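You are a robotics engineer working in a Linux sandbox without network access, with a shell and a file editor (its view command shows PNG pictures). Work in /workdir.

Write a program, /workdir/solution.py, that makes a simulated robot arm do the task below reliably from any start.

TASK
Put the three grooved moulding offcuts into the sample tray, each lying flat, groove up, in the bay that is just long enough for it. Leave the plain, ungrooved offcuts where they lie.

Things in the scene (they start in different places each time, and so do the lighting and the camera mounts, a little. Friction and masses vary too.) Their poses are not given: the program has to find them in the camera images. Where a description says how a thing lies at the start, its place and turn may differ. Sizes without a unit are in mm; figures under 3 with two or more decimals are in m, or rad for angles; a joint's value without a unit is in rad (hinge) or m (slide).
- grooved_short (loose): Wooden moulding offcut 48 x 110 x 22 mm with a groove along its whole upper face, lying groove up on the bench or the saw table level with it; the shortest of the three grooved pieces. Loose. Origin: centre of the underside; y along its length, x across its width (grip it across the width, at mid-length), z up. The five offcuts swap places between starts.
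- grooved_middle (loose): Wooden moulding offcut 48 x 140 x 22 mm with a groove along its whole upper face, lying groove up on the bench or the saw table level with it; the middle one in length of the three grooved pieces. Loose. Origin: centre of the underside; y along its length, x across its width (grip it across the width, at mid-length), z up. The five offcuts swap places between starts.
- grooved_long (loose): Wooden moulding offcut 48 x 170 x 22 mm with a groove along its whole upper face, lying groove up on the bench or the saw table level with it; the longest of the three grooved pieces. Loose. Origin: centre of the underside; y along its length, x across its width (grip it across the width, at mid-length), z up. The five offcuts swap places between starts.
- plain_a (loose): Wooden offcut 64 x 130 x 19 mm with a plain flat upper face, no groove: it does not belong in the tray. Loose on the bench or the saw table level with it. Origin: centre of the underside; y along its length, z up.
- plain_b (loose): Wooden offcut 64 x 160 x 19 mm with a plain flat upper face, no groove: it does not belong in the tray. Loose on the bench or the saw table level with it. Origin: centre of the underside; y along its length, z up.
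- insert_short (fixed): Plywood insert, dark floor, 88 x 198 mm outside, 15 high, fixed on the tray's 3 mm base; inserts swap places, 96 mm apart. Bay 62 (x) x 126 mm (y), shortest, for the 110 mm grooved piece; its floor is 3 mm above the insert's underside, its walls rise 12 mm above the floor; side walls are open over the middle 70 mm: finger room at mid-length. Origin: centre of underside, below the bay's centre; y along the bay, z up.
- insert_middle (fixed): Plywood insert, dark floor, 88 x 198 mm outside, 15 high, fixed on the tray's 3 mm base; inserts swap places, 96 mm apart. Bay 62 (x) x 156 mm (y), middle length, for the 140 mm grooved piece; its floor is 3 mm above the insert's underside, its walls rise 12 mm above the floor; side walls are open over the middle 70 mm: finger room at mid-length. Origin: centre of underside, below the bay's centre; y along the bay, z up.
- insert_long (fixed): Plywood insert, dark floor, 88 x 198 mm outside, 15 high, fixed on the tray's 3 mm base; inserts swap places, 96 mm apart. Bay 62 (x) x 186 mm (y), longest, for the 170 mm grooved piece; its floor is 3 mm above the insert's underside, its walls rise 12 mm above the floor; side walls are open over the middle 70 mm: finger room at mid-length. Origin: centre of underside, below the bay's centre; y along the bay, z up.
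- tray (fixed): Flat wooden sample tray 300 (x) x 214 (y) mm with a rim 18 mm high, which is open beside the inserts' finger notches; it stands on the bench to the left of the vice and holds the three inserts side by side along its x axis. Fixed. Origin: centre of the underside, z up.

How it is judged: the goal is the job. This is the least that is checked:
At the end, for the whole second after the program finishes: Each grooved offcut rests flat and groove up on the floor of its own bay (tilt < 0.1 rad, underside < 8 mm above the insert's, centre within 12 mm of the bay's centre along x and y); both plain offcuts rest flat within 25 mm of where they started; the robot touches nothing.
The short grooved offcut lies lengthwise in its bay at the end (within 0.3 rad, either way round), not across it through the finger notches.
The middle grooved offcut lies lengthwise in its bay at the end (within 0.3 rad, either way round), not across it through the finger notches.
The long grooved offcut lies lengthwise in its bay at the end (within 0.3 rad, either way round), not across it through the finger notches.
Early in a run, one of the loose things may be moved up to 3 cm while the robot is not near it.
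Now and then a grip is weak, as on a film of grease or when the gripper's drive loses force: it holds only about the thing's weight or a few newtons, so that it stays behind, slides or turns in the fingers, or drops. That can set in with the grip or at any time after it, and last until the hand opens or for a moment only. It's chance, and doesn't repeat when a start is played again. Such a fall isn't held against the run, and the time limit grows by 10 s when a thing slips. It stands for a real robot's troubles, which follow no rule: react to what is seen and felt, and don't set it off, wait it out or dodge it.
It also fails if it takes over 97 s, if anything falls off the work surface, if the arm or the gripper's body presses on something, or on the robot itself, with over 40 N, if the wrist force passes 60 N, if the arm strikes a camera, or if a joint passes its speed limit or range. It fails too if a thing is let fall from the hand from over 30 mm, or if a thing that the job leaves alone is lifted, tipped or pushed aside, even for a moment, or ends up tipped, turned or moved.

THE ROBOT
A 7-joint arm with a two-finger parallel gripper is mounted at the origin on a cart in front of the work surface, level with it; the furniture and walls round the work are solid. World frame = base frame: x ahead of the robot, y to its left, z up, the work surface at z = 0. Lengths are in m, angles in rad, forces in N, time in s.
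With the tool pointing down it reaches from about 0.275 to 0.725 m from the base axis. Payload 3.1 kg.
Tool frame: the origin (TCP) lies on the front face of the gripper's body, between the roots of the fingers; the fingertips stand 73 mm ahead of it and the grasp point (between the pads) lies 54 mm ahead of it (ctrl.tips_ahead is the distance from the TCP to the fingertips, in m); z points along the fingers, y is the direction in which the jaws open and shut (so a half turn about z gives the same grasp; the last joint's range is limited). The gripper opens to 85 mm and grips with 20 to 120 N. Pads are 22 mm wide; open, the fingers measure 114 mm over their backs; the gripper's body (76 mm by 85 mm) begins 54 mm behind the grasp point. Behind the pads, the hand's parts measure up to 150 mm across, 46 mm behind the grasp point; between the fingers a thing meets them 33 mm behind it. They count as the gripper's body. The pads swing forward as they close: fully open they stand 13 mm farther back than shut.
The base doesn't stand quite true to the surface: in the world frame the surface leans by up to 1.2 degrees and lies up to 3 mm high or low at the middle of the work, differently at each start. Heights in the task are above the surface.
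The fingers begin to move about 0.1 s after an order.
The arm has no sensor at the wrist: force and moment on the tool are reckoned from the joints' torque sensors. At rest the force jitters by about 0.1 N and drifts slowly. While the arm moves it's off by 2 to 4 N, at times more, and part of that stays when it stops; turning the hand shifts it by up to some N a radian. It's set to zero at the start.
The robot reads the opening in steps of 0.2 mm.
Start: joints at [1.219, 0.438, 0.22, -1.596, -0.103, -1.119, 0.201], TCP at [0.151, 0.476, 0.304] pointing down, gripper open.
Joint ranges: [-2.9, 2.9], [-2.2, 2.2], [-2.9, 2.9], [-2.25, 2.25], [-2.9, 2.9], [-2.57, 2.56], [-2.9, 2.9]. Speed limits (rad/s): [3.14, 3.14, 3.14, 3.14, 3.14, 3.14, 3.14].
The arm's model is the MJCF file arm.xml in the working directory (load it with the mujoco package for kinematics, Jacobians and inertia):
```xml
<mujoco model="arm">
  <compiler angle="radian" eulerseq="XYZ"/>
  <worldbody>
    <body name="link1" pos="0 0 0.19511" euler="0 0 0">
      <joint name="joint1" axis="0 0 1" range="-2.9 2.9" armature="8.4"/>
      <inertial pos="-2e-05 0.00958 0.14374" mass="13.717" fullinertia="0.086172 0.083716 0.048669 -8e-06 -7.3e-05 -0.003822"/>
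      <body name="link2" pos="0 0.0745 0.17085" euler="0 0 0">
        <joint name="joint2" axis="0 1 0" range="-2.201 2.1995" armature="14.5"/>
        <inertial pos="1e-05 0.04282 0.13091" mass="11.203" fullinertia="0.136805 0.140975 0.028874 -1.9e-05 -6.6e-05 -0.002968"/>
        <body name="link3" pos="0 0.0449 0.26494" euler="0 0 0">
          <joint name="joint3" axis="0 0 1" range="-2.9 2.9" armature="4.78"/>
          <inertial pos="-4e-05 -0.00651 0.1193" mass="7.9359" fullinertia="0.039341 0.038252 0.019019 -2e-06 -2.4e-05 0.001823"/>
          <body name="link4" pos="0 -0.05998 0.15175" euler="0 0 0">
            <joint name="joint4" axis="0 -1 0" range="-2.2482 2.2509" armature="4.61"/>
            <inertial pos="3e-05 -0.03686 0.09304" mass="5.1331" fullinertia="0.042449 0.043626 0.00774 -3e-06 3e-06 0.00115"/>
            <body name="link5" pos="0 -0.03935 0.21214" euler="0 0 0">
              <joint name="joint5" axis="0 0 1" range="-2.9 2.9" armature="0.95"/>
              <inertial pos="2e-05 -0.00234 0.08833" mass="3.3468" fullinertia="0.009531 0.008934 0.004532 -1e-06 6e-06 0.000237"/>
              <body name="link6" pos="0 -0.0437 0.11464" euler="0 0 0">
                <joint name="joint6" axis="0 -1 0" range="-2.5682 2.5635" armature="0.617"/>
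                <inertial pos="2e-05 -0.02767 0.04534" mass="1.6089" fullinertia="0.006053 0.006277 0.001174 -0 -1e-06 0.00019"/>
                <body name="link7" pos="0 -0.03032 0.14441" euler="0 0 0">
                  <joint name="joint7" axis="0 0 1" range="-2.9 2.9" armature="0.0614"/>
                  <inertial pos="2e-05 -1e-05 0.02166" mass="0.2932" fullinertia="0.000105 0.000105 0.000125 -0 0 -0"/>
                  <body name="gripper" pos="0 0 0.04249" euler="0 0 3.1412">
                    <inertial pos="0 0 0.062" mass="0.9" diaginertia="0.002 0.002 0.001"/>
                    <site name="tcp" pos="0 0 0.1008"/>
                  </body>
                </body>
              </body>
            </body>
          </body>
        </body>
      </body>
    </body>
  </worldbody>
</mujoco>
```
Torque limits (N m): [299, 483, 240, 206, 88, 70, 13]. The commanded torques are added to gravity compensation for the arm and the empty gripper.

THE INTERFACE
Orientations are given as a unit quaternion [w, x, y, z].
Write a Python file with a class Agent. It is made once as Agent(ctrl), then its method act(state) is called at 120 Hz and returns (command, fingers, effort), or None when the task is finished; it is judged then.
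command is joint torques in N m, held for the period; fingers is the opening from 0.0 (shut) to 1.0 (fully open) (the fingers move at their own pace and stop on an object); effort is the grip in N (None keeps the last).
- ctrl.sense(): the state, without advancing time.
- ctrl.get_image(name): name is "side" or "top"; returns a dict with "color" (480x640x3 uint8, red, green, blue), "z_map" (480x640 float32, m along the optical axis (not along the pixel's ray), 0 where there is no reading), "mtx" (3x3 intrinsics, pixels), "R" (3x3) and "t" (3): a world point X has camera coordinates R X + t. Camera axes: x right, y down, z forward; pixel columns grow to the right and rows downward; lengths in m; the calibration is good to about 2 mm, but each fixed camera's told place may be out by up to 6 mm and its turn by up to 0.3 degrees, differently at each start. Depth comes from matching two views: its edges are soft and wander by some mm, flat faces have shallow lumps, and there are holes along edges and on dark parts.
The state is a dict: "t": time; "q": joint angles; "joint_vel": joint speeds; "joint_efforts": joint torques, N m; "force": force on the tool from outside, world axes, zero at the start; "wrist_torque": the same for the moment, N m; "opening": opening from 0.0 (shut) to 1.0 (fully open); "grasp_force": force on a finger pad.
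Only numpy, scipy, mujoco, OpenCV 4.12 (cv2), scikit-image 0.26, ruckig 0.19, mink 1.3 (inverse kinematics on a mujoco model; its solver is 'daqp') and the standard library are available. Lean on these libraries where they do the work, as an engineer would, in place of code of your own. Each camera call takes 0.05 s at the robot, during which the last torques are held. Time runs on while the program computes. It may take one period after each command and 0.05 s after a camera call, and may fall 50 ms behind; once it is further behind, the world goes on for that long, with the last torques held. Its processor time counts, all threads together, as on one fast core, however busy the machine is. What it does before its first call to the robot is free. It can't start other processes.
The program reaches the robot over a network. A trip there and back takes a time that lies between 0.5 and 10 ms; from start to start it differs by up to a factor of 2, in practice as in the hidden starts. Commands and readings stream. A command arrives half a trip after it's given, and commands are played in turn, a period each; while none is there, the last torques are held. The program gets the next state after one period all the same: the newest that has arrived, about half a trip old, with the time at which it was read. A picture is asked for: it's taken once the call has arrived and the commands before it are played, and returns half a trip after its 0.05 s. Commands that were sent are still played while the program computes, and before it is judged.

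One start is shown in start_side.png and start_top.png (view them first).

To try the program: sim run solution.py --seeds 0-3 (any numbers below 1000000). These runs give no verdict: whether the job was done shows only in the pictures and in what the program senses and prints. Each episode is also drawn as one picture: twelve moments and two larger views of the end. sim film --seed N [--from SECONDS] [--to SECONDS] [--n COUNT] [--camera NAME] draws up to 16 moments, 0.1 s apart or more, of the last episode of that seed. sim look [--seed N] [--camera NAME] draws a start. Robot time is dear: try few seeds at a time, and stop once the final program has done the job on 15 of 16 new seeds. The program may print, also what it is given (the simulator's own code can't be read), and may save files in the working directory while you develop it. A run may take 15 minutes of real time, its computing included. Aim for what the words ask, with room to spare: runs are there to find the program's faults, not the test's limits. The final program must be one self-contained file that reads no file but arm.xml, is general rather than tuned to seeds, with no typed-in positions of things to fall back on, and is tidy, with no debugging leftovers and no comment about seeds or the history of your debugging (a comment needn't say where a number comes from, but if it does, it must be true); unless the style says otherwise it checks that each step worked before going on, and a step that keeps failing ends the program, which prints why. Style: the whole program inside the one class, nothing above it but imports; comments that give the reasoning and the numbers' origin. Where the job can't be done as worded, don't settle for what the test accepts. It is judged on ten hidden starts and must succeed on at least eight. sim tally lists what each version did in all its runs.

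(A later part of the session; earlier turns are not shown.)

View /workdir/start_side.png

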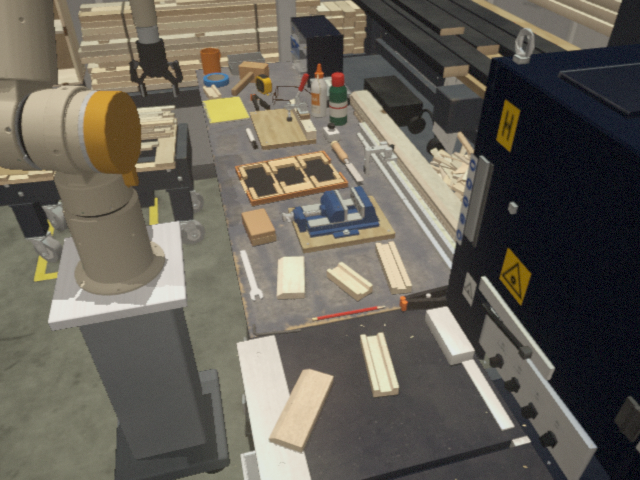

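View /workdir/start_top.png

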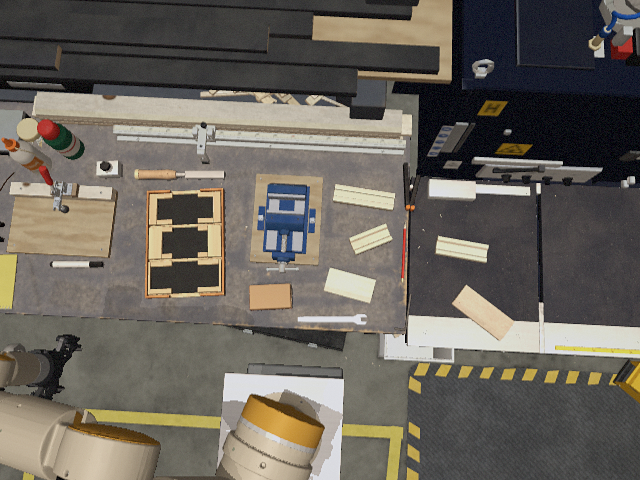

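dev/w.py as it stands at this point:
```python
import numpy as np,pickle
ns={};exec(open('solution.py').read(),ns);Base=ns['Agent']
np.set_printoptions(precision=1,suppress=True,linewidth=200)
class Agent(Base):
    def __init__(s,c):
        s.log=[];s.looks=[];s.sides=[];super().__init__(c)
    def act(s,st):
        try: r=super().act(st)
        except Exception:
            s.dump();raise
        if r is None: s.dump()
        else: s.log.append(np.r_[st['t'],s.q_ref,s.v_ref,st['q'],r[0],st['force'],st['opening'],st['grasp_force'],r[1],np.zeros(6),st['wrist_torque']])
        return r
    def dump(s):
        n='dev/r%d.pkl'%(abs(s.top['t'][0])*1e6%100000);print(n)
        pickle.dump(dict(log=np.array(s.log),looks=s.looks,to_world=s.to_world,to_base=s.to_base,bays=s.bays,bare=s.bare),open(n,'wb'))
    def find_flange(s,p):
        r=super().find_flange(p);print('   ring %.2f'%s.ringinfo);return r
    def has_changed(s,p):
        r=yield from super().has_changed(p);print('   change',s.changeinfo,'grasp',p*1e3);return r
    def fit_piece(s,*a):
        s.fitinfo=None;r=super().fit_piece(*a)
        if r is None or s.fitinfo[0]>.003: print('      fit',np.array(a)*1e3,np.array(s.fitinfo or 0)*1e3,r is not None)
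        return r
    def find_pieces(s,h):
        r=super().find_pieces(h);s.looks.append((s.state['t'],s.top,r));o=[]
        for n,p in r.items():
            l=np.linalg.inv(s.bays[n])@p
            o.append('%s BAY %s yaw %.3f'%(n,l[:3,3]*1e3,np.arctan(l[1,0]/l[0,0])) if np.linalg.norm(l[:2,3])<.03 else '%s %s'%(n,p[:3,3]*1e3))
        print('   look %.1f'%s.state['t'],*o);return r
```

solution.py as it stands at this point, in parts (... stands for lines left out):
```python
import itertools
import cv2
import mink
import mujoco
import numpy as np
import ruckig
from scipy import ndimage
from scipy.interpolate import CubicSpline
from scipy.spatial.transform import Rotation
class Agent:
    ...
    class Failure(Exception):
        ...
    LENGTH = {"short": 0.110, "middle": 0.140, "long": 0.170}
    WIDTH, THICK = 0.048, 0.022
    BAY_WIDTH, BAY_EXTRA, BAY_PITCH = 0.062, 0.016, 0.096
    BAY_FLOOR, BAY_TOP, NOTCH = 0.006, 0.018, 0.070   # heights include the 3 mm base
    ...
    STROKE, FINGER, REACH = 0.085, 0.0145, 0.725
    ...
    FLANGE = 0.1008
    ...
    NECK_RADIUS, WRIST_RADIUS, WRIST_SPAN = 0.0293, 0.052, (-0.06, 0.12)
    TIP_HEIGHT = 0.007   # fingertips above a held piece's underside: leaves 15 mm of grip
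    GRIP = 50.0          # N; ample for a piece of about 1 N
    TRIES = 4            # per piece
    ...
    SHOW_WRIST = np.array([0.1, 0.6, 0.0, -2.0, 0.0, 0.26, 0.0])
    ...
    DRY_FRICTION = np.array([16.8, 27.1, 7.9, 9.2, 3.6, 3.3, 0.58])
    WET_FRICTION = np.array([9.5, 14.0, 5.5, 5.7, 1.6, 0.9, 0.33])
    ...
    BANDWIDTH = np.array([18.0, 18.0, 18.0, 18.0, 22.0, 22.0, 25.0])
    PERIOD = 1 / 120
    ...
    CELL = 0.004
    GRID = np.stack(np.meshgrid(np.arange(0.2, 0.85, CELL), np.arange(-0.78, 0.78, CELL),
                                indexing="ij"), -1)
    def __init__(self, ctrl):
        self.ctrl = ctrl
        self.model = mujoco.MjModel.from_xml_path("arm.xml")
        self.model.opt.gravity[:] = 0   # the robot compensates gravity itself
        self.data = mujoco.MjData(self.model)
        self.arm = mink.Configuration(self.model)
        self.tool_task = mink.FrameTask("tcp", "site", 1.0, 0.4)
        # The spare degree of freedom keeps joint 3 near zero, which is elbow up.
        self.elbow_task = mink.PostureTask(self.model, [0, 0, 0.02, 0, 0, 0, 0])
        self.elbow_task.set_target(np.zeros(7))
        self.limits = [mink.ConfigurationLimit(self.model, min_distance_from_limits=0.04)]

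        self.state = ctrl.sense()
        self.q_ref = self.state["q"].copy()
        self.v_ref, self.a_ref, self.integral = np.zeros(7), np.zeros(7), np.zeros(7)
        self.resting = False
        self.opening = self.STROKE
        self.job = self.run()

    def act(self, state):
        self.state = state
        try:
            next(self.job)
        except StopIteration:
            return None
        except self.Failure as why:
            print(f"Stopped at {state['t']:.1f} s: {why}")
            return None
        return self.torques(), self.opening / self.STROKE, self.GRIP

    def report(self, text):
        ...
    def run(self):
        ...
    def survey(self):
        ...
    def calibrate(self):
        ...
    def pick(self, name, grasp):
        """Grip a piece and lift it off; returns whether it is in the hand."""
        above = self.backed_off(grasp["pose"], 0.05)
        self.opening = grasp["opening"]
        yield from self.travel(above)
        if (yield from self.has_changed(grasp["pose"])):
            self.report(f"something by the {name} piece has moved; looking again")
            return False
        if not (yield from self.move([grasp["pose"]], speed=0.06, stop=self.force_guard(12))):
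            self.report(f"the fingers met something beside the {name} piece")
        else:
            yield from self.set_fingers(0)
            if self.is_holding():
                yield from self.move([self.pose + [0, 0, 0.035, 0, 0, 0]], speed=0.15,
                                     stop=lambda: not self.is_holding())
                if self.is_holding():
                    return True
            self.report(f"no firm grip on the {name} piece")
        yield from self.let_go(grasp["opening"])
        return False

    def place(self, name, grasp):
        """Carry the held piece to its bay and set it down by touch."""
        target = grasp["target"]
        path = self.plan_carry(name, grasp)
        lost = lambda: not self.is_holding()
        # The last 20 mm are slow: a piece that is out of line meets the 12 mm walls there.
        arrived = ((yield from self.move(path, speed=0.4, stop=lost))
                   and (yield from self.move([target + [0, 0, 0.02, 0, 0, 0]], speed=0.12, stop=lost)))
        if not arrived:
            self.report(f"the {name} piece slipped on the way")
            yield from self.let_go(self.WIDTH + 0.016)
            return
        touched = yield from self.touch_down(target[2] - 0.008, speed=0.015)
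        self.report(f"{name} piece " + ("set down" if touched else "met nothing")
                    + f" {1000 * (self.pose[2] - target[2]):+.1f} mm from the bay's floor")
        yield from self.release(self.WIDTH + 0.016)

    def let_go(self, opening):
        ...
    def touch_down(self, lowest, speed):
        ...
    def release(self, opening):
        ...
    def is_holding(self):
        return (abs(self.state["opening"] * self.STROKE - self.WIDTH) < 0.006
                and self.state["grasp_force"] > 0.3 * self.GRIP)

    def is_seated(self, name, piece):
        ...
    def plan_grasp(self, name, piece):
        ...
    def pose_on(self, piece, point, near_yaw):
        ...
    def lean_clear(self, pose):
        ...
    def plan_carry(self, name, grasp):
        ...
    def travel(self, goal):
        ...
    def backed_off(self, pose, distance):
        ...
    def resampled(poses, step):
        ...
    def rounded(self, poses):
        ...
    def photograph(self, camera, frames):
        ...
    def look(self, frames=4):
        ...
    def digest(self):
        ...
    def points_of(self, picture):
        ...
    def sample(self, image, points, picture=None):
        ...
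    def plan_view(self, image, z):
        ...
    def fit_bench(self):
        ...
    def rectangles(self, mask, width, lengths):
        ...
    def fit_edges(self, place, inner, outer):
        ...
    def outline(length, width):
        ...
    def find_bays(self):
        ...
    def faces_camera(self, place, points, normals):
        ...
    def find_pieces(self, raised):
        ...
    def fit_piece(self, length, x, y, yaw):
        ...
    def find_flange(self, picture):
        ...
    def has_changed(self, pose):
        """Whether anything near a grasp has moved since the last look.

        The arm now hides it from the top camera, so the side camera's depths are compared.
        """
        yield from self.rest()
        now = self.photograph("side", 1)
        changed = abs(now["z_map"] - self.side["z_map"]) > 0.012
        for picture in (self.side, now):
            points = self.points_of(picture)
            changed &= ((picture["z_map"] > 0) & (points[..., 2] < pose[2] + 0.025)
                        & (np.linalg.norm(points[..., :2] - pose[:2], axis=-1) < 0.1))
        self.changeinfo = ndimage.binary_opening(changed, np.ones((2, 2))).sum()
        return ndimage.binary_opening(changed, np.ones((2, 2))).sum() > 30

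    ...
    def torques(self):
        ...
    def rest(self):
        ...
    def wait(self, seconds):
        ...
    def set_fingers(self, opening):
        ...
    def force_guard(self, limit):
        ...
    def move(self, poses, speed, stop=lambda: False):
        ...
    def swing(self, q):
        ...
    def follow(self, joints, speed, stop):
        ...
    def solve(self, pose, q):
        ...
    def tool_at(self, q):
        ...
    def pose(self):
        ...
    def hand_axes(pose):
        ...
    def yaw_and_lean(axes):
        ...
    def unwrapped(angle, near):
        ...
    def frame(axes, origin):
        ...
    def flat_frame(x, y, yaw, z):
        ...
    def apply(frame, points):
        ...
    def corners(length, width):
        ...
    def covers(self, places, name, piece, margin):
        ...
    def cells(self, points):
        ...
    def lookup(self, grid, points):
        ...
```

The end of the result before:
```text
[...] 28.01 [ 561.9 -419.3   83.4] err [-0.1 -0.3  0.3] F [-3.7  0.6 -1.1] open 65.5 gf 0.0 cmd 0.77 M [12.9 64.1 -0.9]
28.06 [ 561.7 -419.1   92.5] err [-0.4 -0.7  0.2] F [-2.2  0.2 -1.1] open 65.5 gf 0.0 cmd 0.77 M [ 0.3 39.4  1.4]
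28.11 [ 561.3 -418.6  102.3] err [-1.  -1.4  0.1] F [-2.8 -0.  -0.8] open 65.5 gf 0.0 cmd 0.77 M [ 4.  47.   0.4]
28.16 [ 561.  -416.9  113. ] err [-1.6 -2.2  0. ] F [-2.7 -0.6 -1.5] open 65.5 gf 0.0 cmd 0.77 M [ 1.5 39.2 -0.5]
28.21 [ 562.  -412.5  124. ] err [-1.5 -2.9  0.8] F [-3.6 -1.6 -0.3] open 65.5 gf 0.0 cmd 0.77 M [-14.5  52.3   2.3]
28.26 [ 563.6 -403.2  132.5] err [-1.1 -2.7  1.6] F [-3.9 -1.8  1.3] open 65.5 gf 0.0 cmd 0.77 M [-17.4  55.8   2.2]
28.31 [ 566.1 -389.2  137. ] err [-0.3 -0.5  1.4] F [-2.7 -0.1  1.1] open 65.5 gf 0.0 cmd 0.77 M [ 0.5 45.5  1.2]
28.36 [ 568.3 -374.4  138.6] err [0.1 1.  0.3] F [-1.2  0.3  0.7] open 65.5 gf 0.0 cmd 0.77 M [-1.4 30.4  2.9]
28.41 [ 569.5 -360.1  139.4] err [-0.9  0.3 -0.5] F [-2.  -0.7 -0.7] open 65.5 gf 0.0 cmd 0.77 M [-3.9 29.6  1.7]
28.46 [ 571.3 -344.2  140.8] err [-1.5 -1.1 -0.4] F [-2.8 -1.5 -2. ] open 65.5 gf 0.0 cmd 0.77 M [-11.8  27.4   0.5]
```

```bash
cd /workdir; python3 - <<'E'
s=open('solution.py').read()
def rep(a,b):
    global s
    assert s.count(a)==1,a
    s=s.replace(a,b)
rep(s[s.index('''        if not (yield from self.move([grasp["pose"]], speed=0.06'''):s.index("    def place(")],'''        if not (yield from self.move([grasp["pose"]], speed=0.06, stop=self.force_guard(12))):
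            self.report(f"the fingers met something beside the {name} piece")
        elif (yield from self.grip(grasp["opening"])):
            yield from self.move([self.pose + [0, 0, 0.035, 0, 0, 0]], speed=0.15,
                                 stop=lambda: not self.is_firm())
            if self.is_firm():
                return True
            self.report(f"the grip on the {name} piece gave way in the lift")
        else:
            self.report(f"no firm grip on the {name} piece")
        yield from self.let_go(grasp["opening"])
        return False

    def grip(self, opening):
        """Close on the piece, and once more if the grip feels weak; returns whether it is firm."""
        for again in (False, True):
            if again:
                self.report("weak grip; gripping again")
                yield from self.set_fingers(opening)
            # The pads swing forward as they close and would drive the piece into the
            # bench, so they arrive with the least force and tighten afterwards.
            self.effort = self.LIGHT_GRIP
            yield from self.set_fingers(0)
            self.effort = self.GRIP
            yield from self.wait(0.25)
            if self.is_firm() or not self.is_holding():
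                break
        return self.is_firm()

''')
rep('''        return (abs(self.state["opening"] * self.STROKE - self.WIDTH) < 0.006
                and self.state["grasp_force"] > 0.3 * self.GRIP)
''','''        return abs(self.state["opening"] * self.STROKE - self.WIDTH) < 0.006

    def is_firm(self):
        return self.is_holding() and self.state["grasp_force"] > 0.5 * self.GRIP
''')
rep("self.STROKE, self.GRIP\n","self.STROKE, self.effort\n")
rep("        self.opening = self.STROKE\n","        self.opening, self.effort = self.STROKE, self.LIGHT_GRIP\n")
rep("    TRIES = 4 ","    LIGHT_GRIP = 20.0    # N; the least that the gripper can do\n    TRIES = 4 ")
rep('''            points = self.points_of(picture)
            changed &= ((picture["z_map"] > 0) & (points[..., 2] < pose[2] + 0.025)
                        & (np.linalg''','''            points = self.points_of(picture)
            hand = ndimage.binary_dilation(points[..., 2] > pose[2] + 0.035, np.ones((3, 3)), 3,
                                           mask=picture["z_map"] > 0)
            changed &= (~hand & (picture["z_map"] > 0)
                        & (np.linalg''')
rep('''            hand = ndimage.binary_dilation(points[..., 2] > pose[2] + 0.035, np.ones((3, 3)), 3,
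                                           mask=picture["z_map"] > 0)
            changed &= (~hand & (picture["z_map"] > 0)
''','''            valid = picture["z_map"] > 0
            hand = ndimage.maximum_filter(valid & (points[..., 2] > pose[2] + 0.035), 11)
            changed &= (valid & ~hand
''')
open('solution.py','w').write(s)
w=open('dev/w.py').read()
w=w.replace('''        if r is None: s.dump()''','''        ok=(abs(st['opening']*85-46.6)<1.5, st['grasp_force']>30)
        if r is not None and r[1]==0 and r[2]>30 and ok!=getattr(s,'ok',None) and st['t']-getattr(s,'tg',0)>.22:
            if ok!=(True,True) or getattr(s,'ok',None) is not None: print('      grip event t %.2f (%.2f after) open %.1f gf %.1f'%(st['t'],st['t']-s.tg,st['opening']*85,st['grasp_force']),s.pose[:3]*1e3)
            s.ok=ok
        if r is not None and (r[1]!=0 or r[2]<30): s.tg=st['t'];s.ok=None
        if r is None: s.dump()''').replace("if r is None or s.fitinfo[0]>.003:","if r is None or s.fitinfo[0]>.009:").replace("s.looks.append((s.state['t'],s.top,r))","s.looks.append((s.state['t'],s.top,r,s.side))").replace("r=super().find_flange(p);print('   ring %.2f'%s.ringinfo)","r=super().find_flange(p);s.ringinfo<.35 and print('   ring %.2f'%s.ringinfo)")
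open('dev/w.py','w').write(w)
E
sim run dev/w.py --seeds 1-6
```

```text
seed 1: ran (52.09 s, 2.25 s of it while the program computed)
  peaks (forces smoothed over 0.04 s; joint_speed as a share of its limit): {'wrist_N': 20.91, 'joint_speed': 0.48}
  printed:
       look 0.0 short [ 554.3 -445.2    0. ] long [ 516.7 -166.9    0. ] middle [ 391.6 -183.9    0. ]
      7.3 s  camera error at the wrist (mm): [[3.1, -6.8, 5.2], [2.9, -7.4, 3.1]]
       look 7.4 long [ 516.6 -166.8    0. ] middle [ 391.7 -183.9    0. ] short [ 545.2 -464.     0. ]
       change 0 grasp [ 516.6 -166.8    7.  1757.1    0.     0. ]
     18.3 s  long piece set down -0.2 mm from the bay's floor
       look 21.4 middle [ 391.6 -183.9    0. ] long BAY [-1.1  0.9  0.5] yaw 0.002 short [ 545.5 -464.2    0. ]
       change 22 grasp [ 391.6 -183.9    7.  1687.5    0.     0. ]
          grip event t 27.63 (1.38 after) open 47.2 gf 25.6 [ 382.1 -166.1   67. ]
          grip event t 27.73 (1.48 after) open 46.4 gf 43.3 [ 374.6 -144.9   66.9]
     31.6 s  middle piece set down +3.0 mm from the bay's floor
       look 34.7 long BAY [-1.2  0.7  0.5] yaw 0.002 middle BAY [-0.8 -0.1  0.3] yaw -0.006 short [ 545.6 -464.     0. ]
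       change 0 grasp [ 545.6 -464.     7.  -625.3  -13.   -15.2]
     46.5 s  short piece set down -0.6 mm from the bay's floor
       look 50.1 short BAY [-0.9 -0.1 -0.6] yaw -0.005 long BAY [-1.2  0.7  0.4] yaw -0.003 middle BAY [-0.5  0.  -0.1] yaw -0.007
     50.1 s  all three pieces are seen seated in their bays
    dev/r78211.pkl
seed 2: ran (53.91 s, 2.35 s of it while the program computed)
  peaks (forces smoothed over 0.04 s; joint_speed as a share of its limit): {'wrist_N': 16.75, 'joint_speed': 0.48}
  printed:
       look 0.0 short [ 370.5 -438.3    0. ] middle [ 529.4 -470.3    0. ] long [ 655.4 -183.9    0. ]
      7.7 s  camera error at the wrist (mm): [[-5.9, -0.9, 2.2], [-6.3, -2.4, -1.7]]
       look 7.7 short [ 370.6 -438.3    0. ] middle [ 539.  -443.2    0. ] long [ 655.3 -183.9    0. ]
       change 4 grasp [ 370.6 -438.3    7.   910.6    0.     0. ]
     19.6 s  short piece set down +0.9 mm from the bay's floor
       look 22.4 short BAY [ 0.6 -1.   0. ] yaw -0.000 middle [ 539.  -443.3    0. ] long [ 655.4 -183.9    0. ]
       change 0 grasp [ 539.  -443.3    7.   421.7    0.     0. ]
     34.2 s  middle piece set down +0.8 mm from the bay's floor
       look 37.2 short BAY [ 0.7 -0.3  0. ] yaw -0.000 long [ 655.6 -183.9    0. ] middle BAY [ 0.4 -0.5  0.5] yaw -0.006
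       change 0 grasp [ 655.6 -183.9    7.4 1409.9   -5.4  -19.3]
          grip event t 42.31 (0.23 after) open 47.7 gf 4.1 [ 655.6 -183.9    7.4]
     42.3 s  weak grip; gripping again
     49.2 s  long piece set down +0.9 mm from the bay's floor
       look 52.0 long BAY [ 0.9  0.1 -0.9] yaw -0.000 short BAY [ 0.7 -0.2 -0.2] yaw -0.003 middle BAY [ 0.8 -0.6  0.3] yaw -0.001
     52.0 s  all three pieces are seen seated in their bays
    dev/r68177.pkl
seed 3: ran (51.83 s, 2.52 s of it while the program computed)
  peaks (forces smoothed over 0.04 s; joint_speed as a share of its limit): {'wrist_N': 22.58, 'joint_speed': 0.48}
  printed:
       look 0.0 middle [ 414.  -161.5    0. ] short [ 480.8 -417.5    0. ] long [ 563.3 -430.5    0. ]
      7.7 s  camera error at the wrist (mm): [[0.1, 3.9, -7.0], [0.3, 5.8, -3.2]]
       look 7.7 middle [ 414.2 -161.4    0. ] long [ 563.3 -430.5    0. ] short [ 460.6 -416.9    0. ]
       change 17 grasp [ 414.2 -161.4    7.  1917.1    0.     0. ]
     18.6 s  middle piece set down +0.3 mm from the bay's floor
       look 21.4 middle BAY [-1.4  0.7  0.1] yaw 0.003 short [ 460.8 -417.     0. ] long [ 563.5 -430.5    0. ]
       change 0 grasp [ 460.8 -417.     7.  1245.6    0.     0. ]
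     32.4 s  short piece set down +0.4 mm from the bay's floor
       look 35.4 short BAY [-0.9  0.9 -1.2] yaw -0.003 middle BAY [-1.4  1.   0.2] yaw 0.007 long [ 563.3 -430.5    0. ]
       change 0 grasp [ 563.3 -430.5    7.  1382.6    0.     0. ]
     47.0 s  long piece set down -0.3 mm from the bay's floor
       look 49.8 short BAY [-0.8  0.8 -1.3] yaw -0.003 long BAY [-1.6  0.9 -0.8] yaw 0.003 middle BAY [-1.2  0.6 -0.1] yaw 0.007
     49.8 s  all three pieces are seen seated in their bays
    dev/r78762.pkl
seed 4: ran (50.7 s, 2.02 s of it while the program computed)
  peaks (forces smoothed over 0.04 s; joint_speed as a share of its limit): {'wrist_N': 14.63, 'joint_speed': 0.48}
  printed:
       look 0.0 short [ 401.4 -454.2    0. ] middle [ 496.6 -217.7    0. ] long [ 630.5 -184.1    0. ]
      7.4 s  camera error at the wrist (mm): [[5.9, -1.4, 5.8], [3.6, -0.3, 3.0]]
       look 7.4 middle [ 496.7 -217.8    0. ] short [ 392.8 -437.9    0. ] long [ 630.3 -184.3    0. ]
       change 0 grasp [ 496.7 -217.8    7.   421.4    0.     0. ]
     18.6 s  middle piece set down +0.9 mm from the bay's floor
       look 21.6 short [ 392.7 -438.1    0. ] middle BAY [-0.5 -2.1 -1.5] yaw -0.003 long [ 630.4 -184.3    0. ]
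       change 0 grasp [ 392.7 -438.1    7.  1398.5    0.     0. ]
     32.1 s  short piece set down +1.2 mm from the bay's floor
       look 34.9 long [ 630.5 -184.1    0. ] middle BAY [-0.4 -2.2 -1.3] yaw 0.003 short BAY [-1.2 -0.2 -0.5] yaw -0.006
       change 0 grasp [ 630.5 -184.1    7.  2122.7    0.     0. ]
     45.9 s  long piece set down +1.0 mm from the bay's floor
       look 48.7 middle BAY [-0.8 -1.9 -1.4] yaw -0.003 long BAY [-1.1 -0.1 -0.3] yaw -0.009 short BAY [-1.2 -0.3 -0.6] yaw -0.009
     48.7 s  all three pieces are seen seated in their bays
    dev/r76860.pkl
seed 5: ran (51.95 s, 2.66 s of it while the program computed)
  peaks (forces smoothed over 0.04 s; joint_speed as a share of its limit): {'wrist_N': 19.62, 'joint_speed': 0.48}
  printed:
       look 0.0 long [ 347. -371.    0.] short [ 480.7 -454.8    0. ] middle [ 400.  -174.1    0. ]
      7.7 s  camera error at the wrist (mm): [[1.6, -0.4, 1.2], [-0.7, 0.4, 3.3]]
       look 7.7 middle [ 418.8 -188.     0. ] short [ 480.6 -454.8    0. ] long [ 347.5 -370.9    0. ]
       change 0 grasp [ 480.6 -454.8    7.   223.1    0.     0. ]
     19.8 s  short piece set down -1.1 mm from the bay's floor
       look 22.6 short BAY [ 0.8  1.7 -0.2] yaw -0.006 middle [ 419. -188.    0.] long [ 347.3 -370.9    0. ]
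       change 4 grasp [ 347.3 -370.9    7.   108.7    0.     0. ]
     34.6 s  long piece set down -0.6 mm from the bay's floor
       look 37.5 long BAY [-0.3  0.3 -1. ] yaw -0.007 short BAY [ 0.6  1.5 -0.8] yaw -0.008 middle [ 418.9 -187.9    0. ]
       change 0 grasp [ 415.8 -187.4    7.  1407.3    0.     0. ]
     47.2 s  middle piece set down -0.7 mm from the bay's floor
       look 50.0 long BAY [-4.4 -0.1 -0.5] yaw -0.006 short BAY [-0.1  1.3 -0.8] yaw -0.005 middle BAY [-0.1  0.2 -0.7] yaw -0.001
     50.0 s  all three pieces are seen seated in their bays
    dev/r69401.pkl
seed 6: ran (52.99 s, 2.42 s of it while the program computed)
  peaks (forces smoothed over 0.04 s; joint_speed as a share of its limit): {'wrist_N': 15.84, 'joint_speed': 0.48}
  printed:
       look 0.0 middle [ 525.5 -464.3    0. ] long [ 370.  -457.1    0. ] short [ 626.9 -186.9    0. ]
      7.5 s  camera error at the wrist (mm): [[-1.3, 1.4, -4.3], [0.9, 3.3, -6.2]]
       look 7.5 middle [ 525.5 -464.3    0. ] long [ 370.  -457.2    0. ] short [ 609.1 -196.4    0. ]
       change 0 grasp [ 525.5 -464.3    7.  1516.     0.     0. ]
     19.8 s  middle piece set down +2.5 mm from the bay's floor
       look 22.7 long [ 370.  -457.1    0. ] short [ 609.2 -196.3    0. ] middle BAY [-1.4 -0.3 -0.3] yaw 0.001
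       change 0 grasp [  370.   -457.1     7.  -1304.8     0.      0. ]
     33.6 s  long piece set down +2.5 mm from the bay's floor
       look 37.5 long BAY [-1.9  0.3  0.4] yaw -0.000 short [ 609.2 -196.3    0. ] middle BAY [-1.5 -0.4 -0.2] yaw -0.000
       change 0 grasp [ 609.2 -196.3    7.   754.     0.     0. ]
     48.2 s  short piece set down +1.8 mm from the bay's floor
       look 51.0 long BAY [-2.1 -0.1  1. ] yaw -0.001 short BAY [-1.8  0.1 -0.3] yaw -0.005 middle BAY [-1.6 -0.1  0.4] yaw 0.005
     51.0 s  all three pieces are seen seated in their bays
    dev/r5537.pkl
seed 1 drawn, picture: /workdir/pics/film_15_1.png
seed 2 drawn, picture: /workdir/pics/film_15_2.png
seed 3 drawn, picture: /workdir/pics/film_15_3.png
seed 4 drawn, picture: /workdir/pics/film_15_4.png
seed 5 drawn, picture: /workdir/pics/film_15_5.png
seed 6 drawn, picture: /workdir/pics/film_15_6.png
6 run
```

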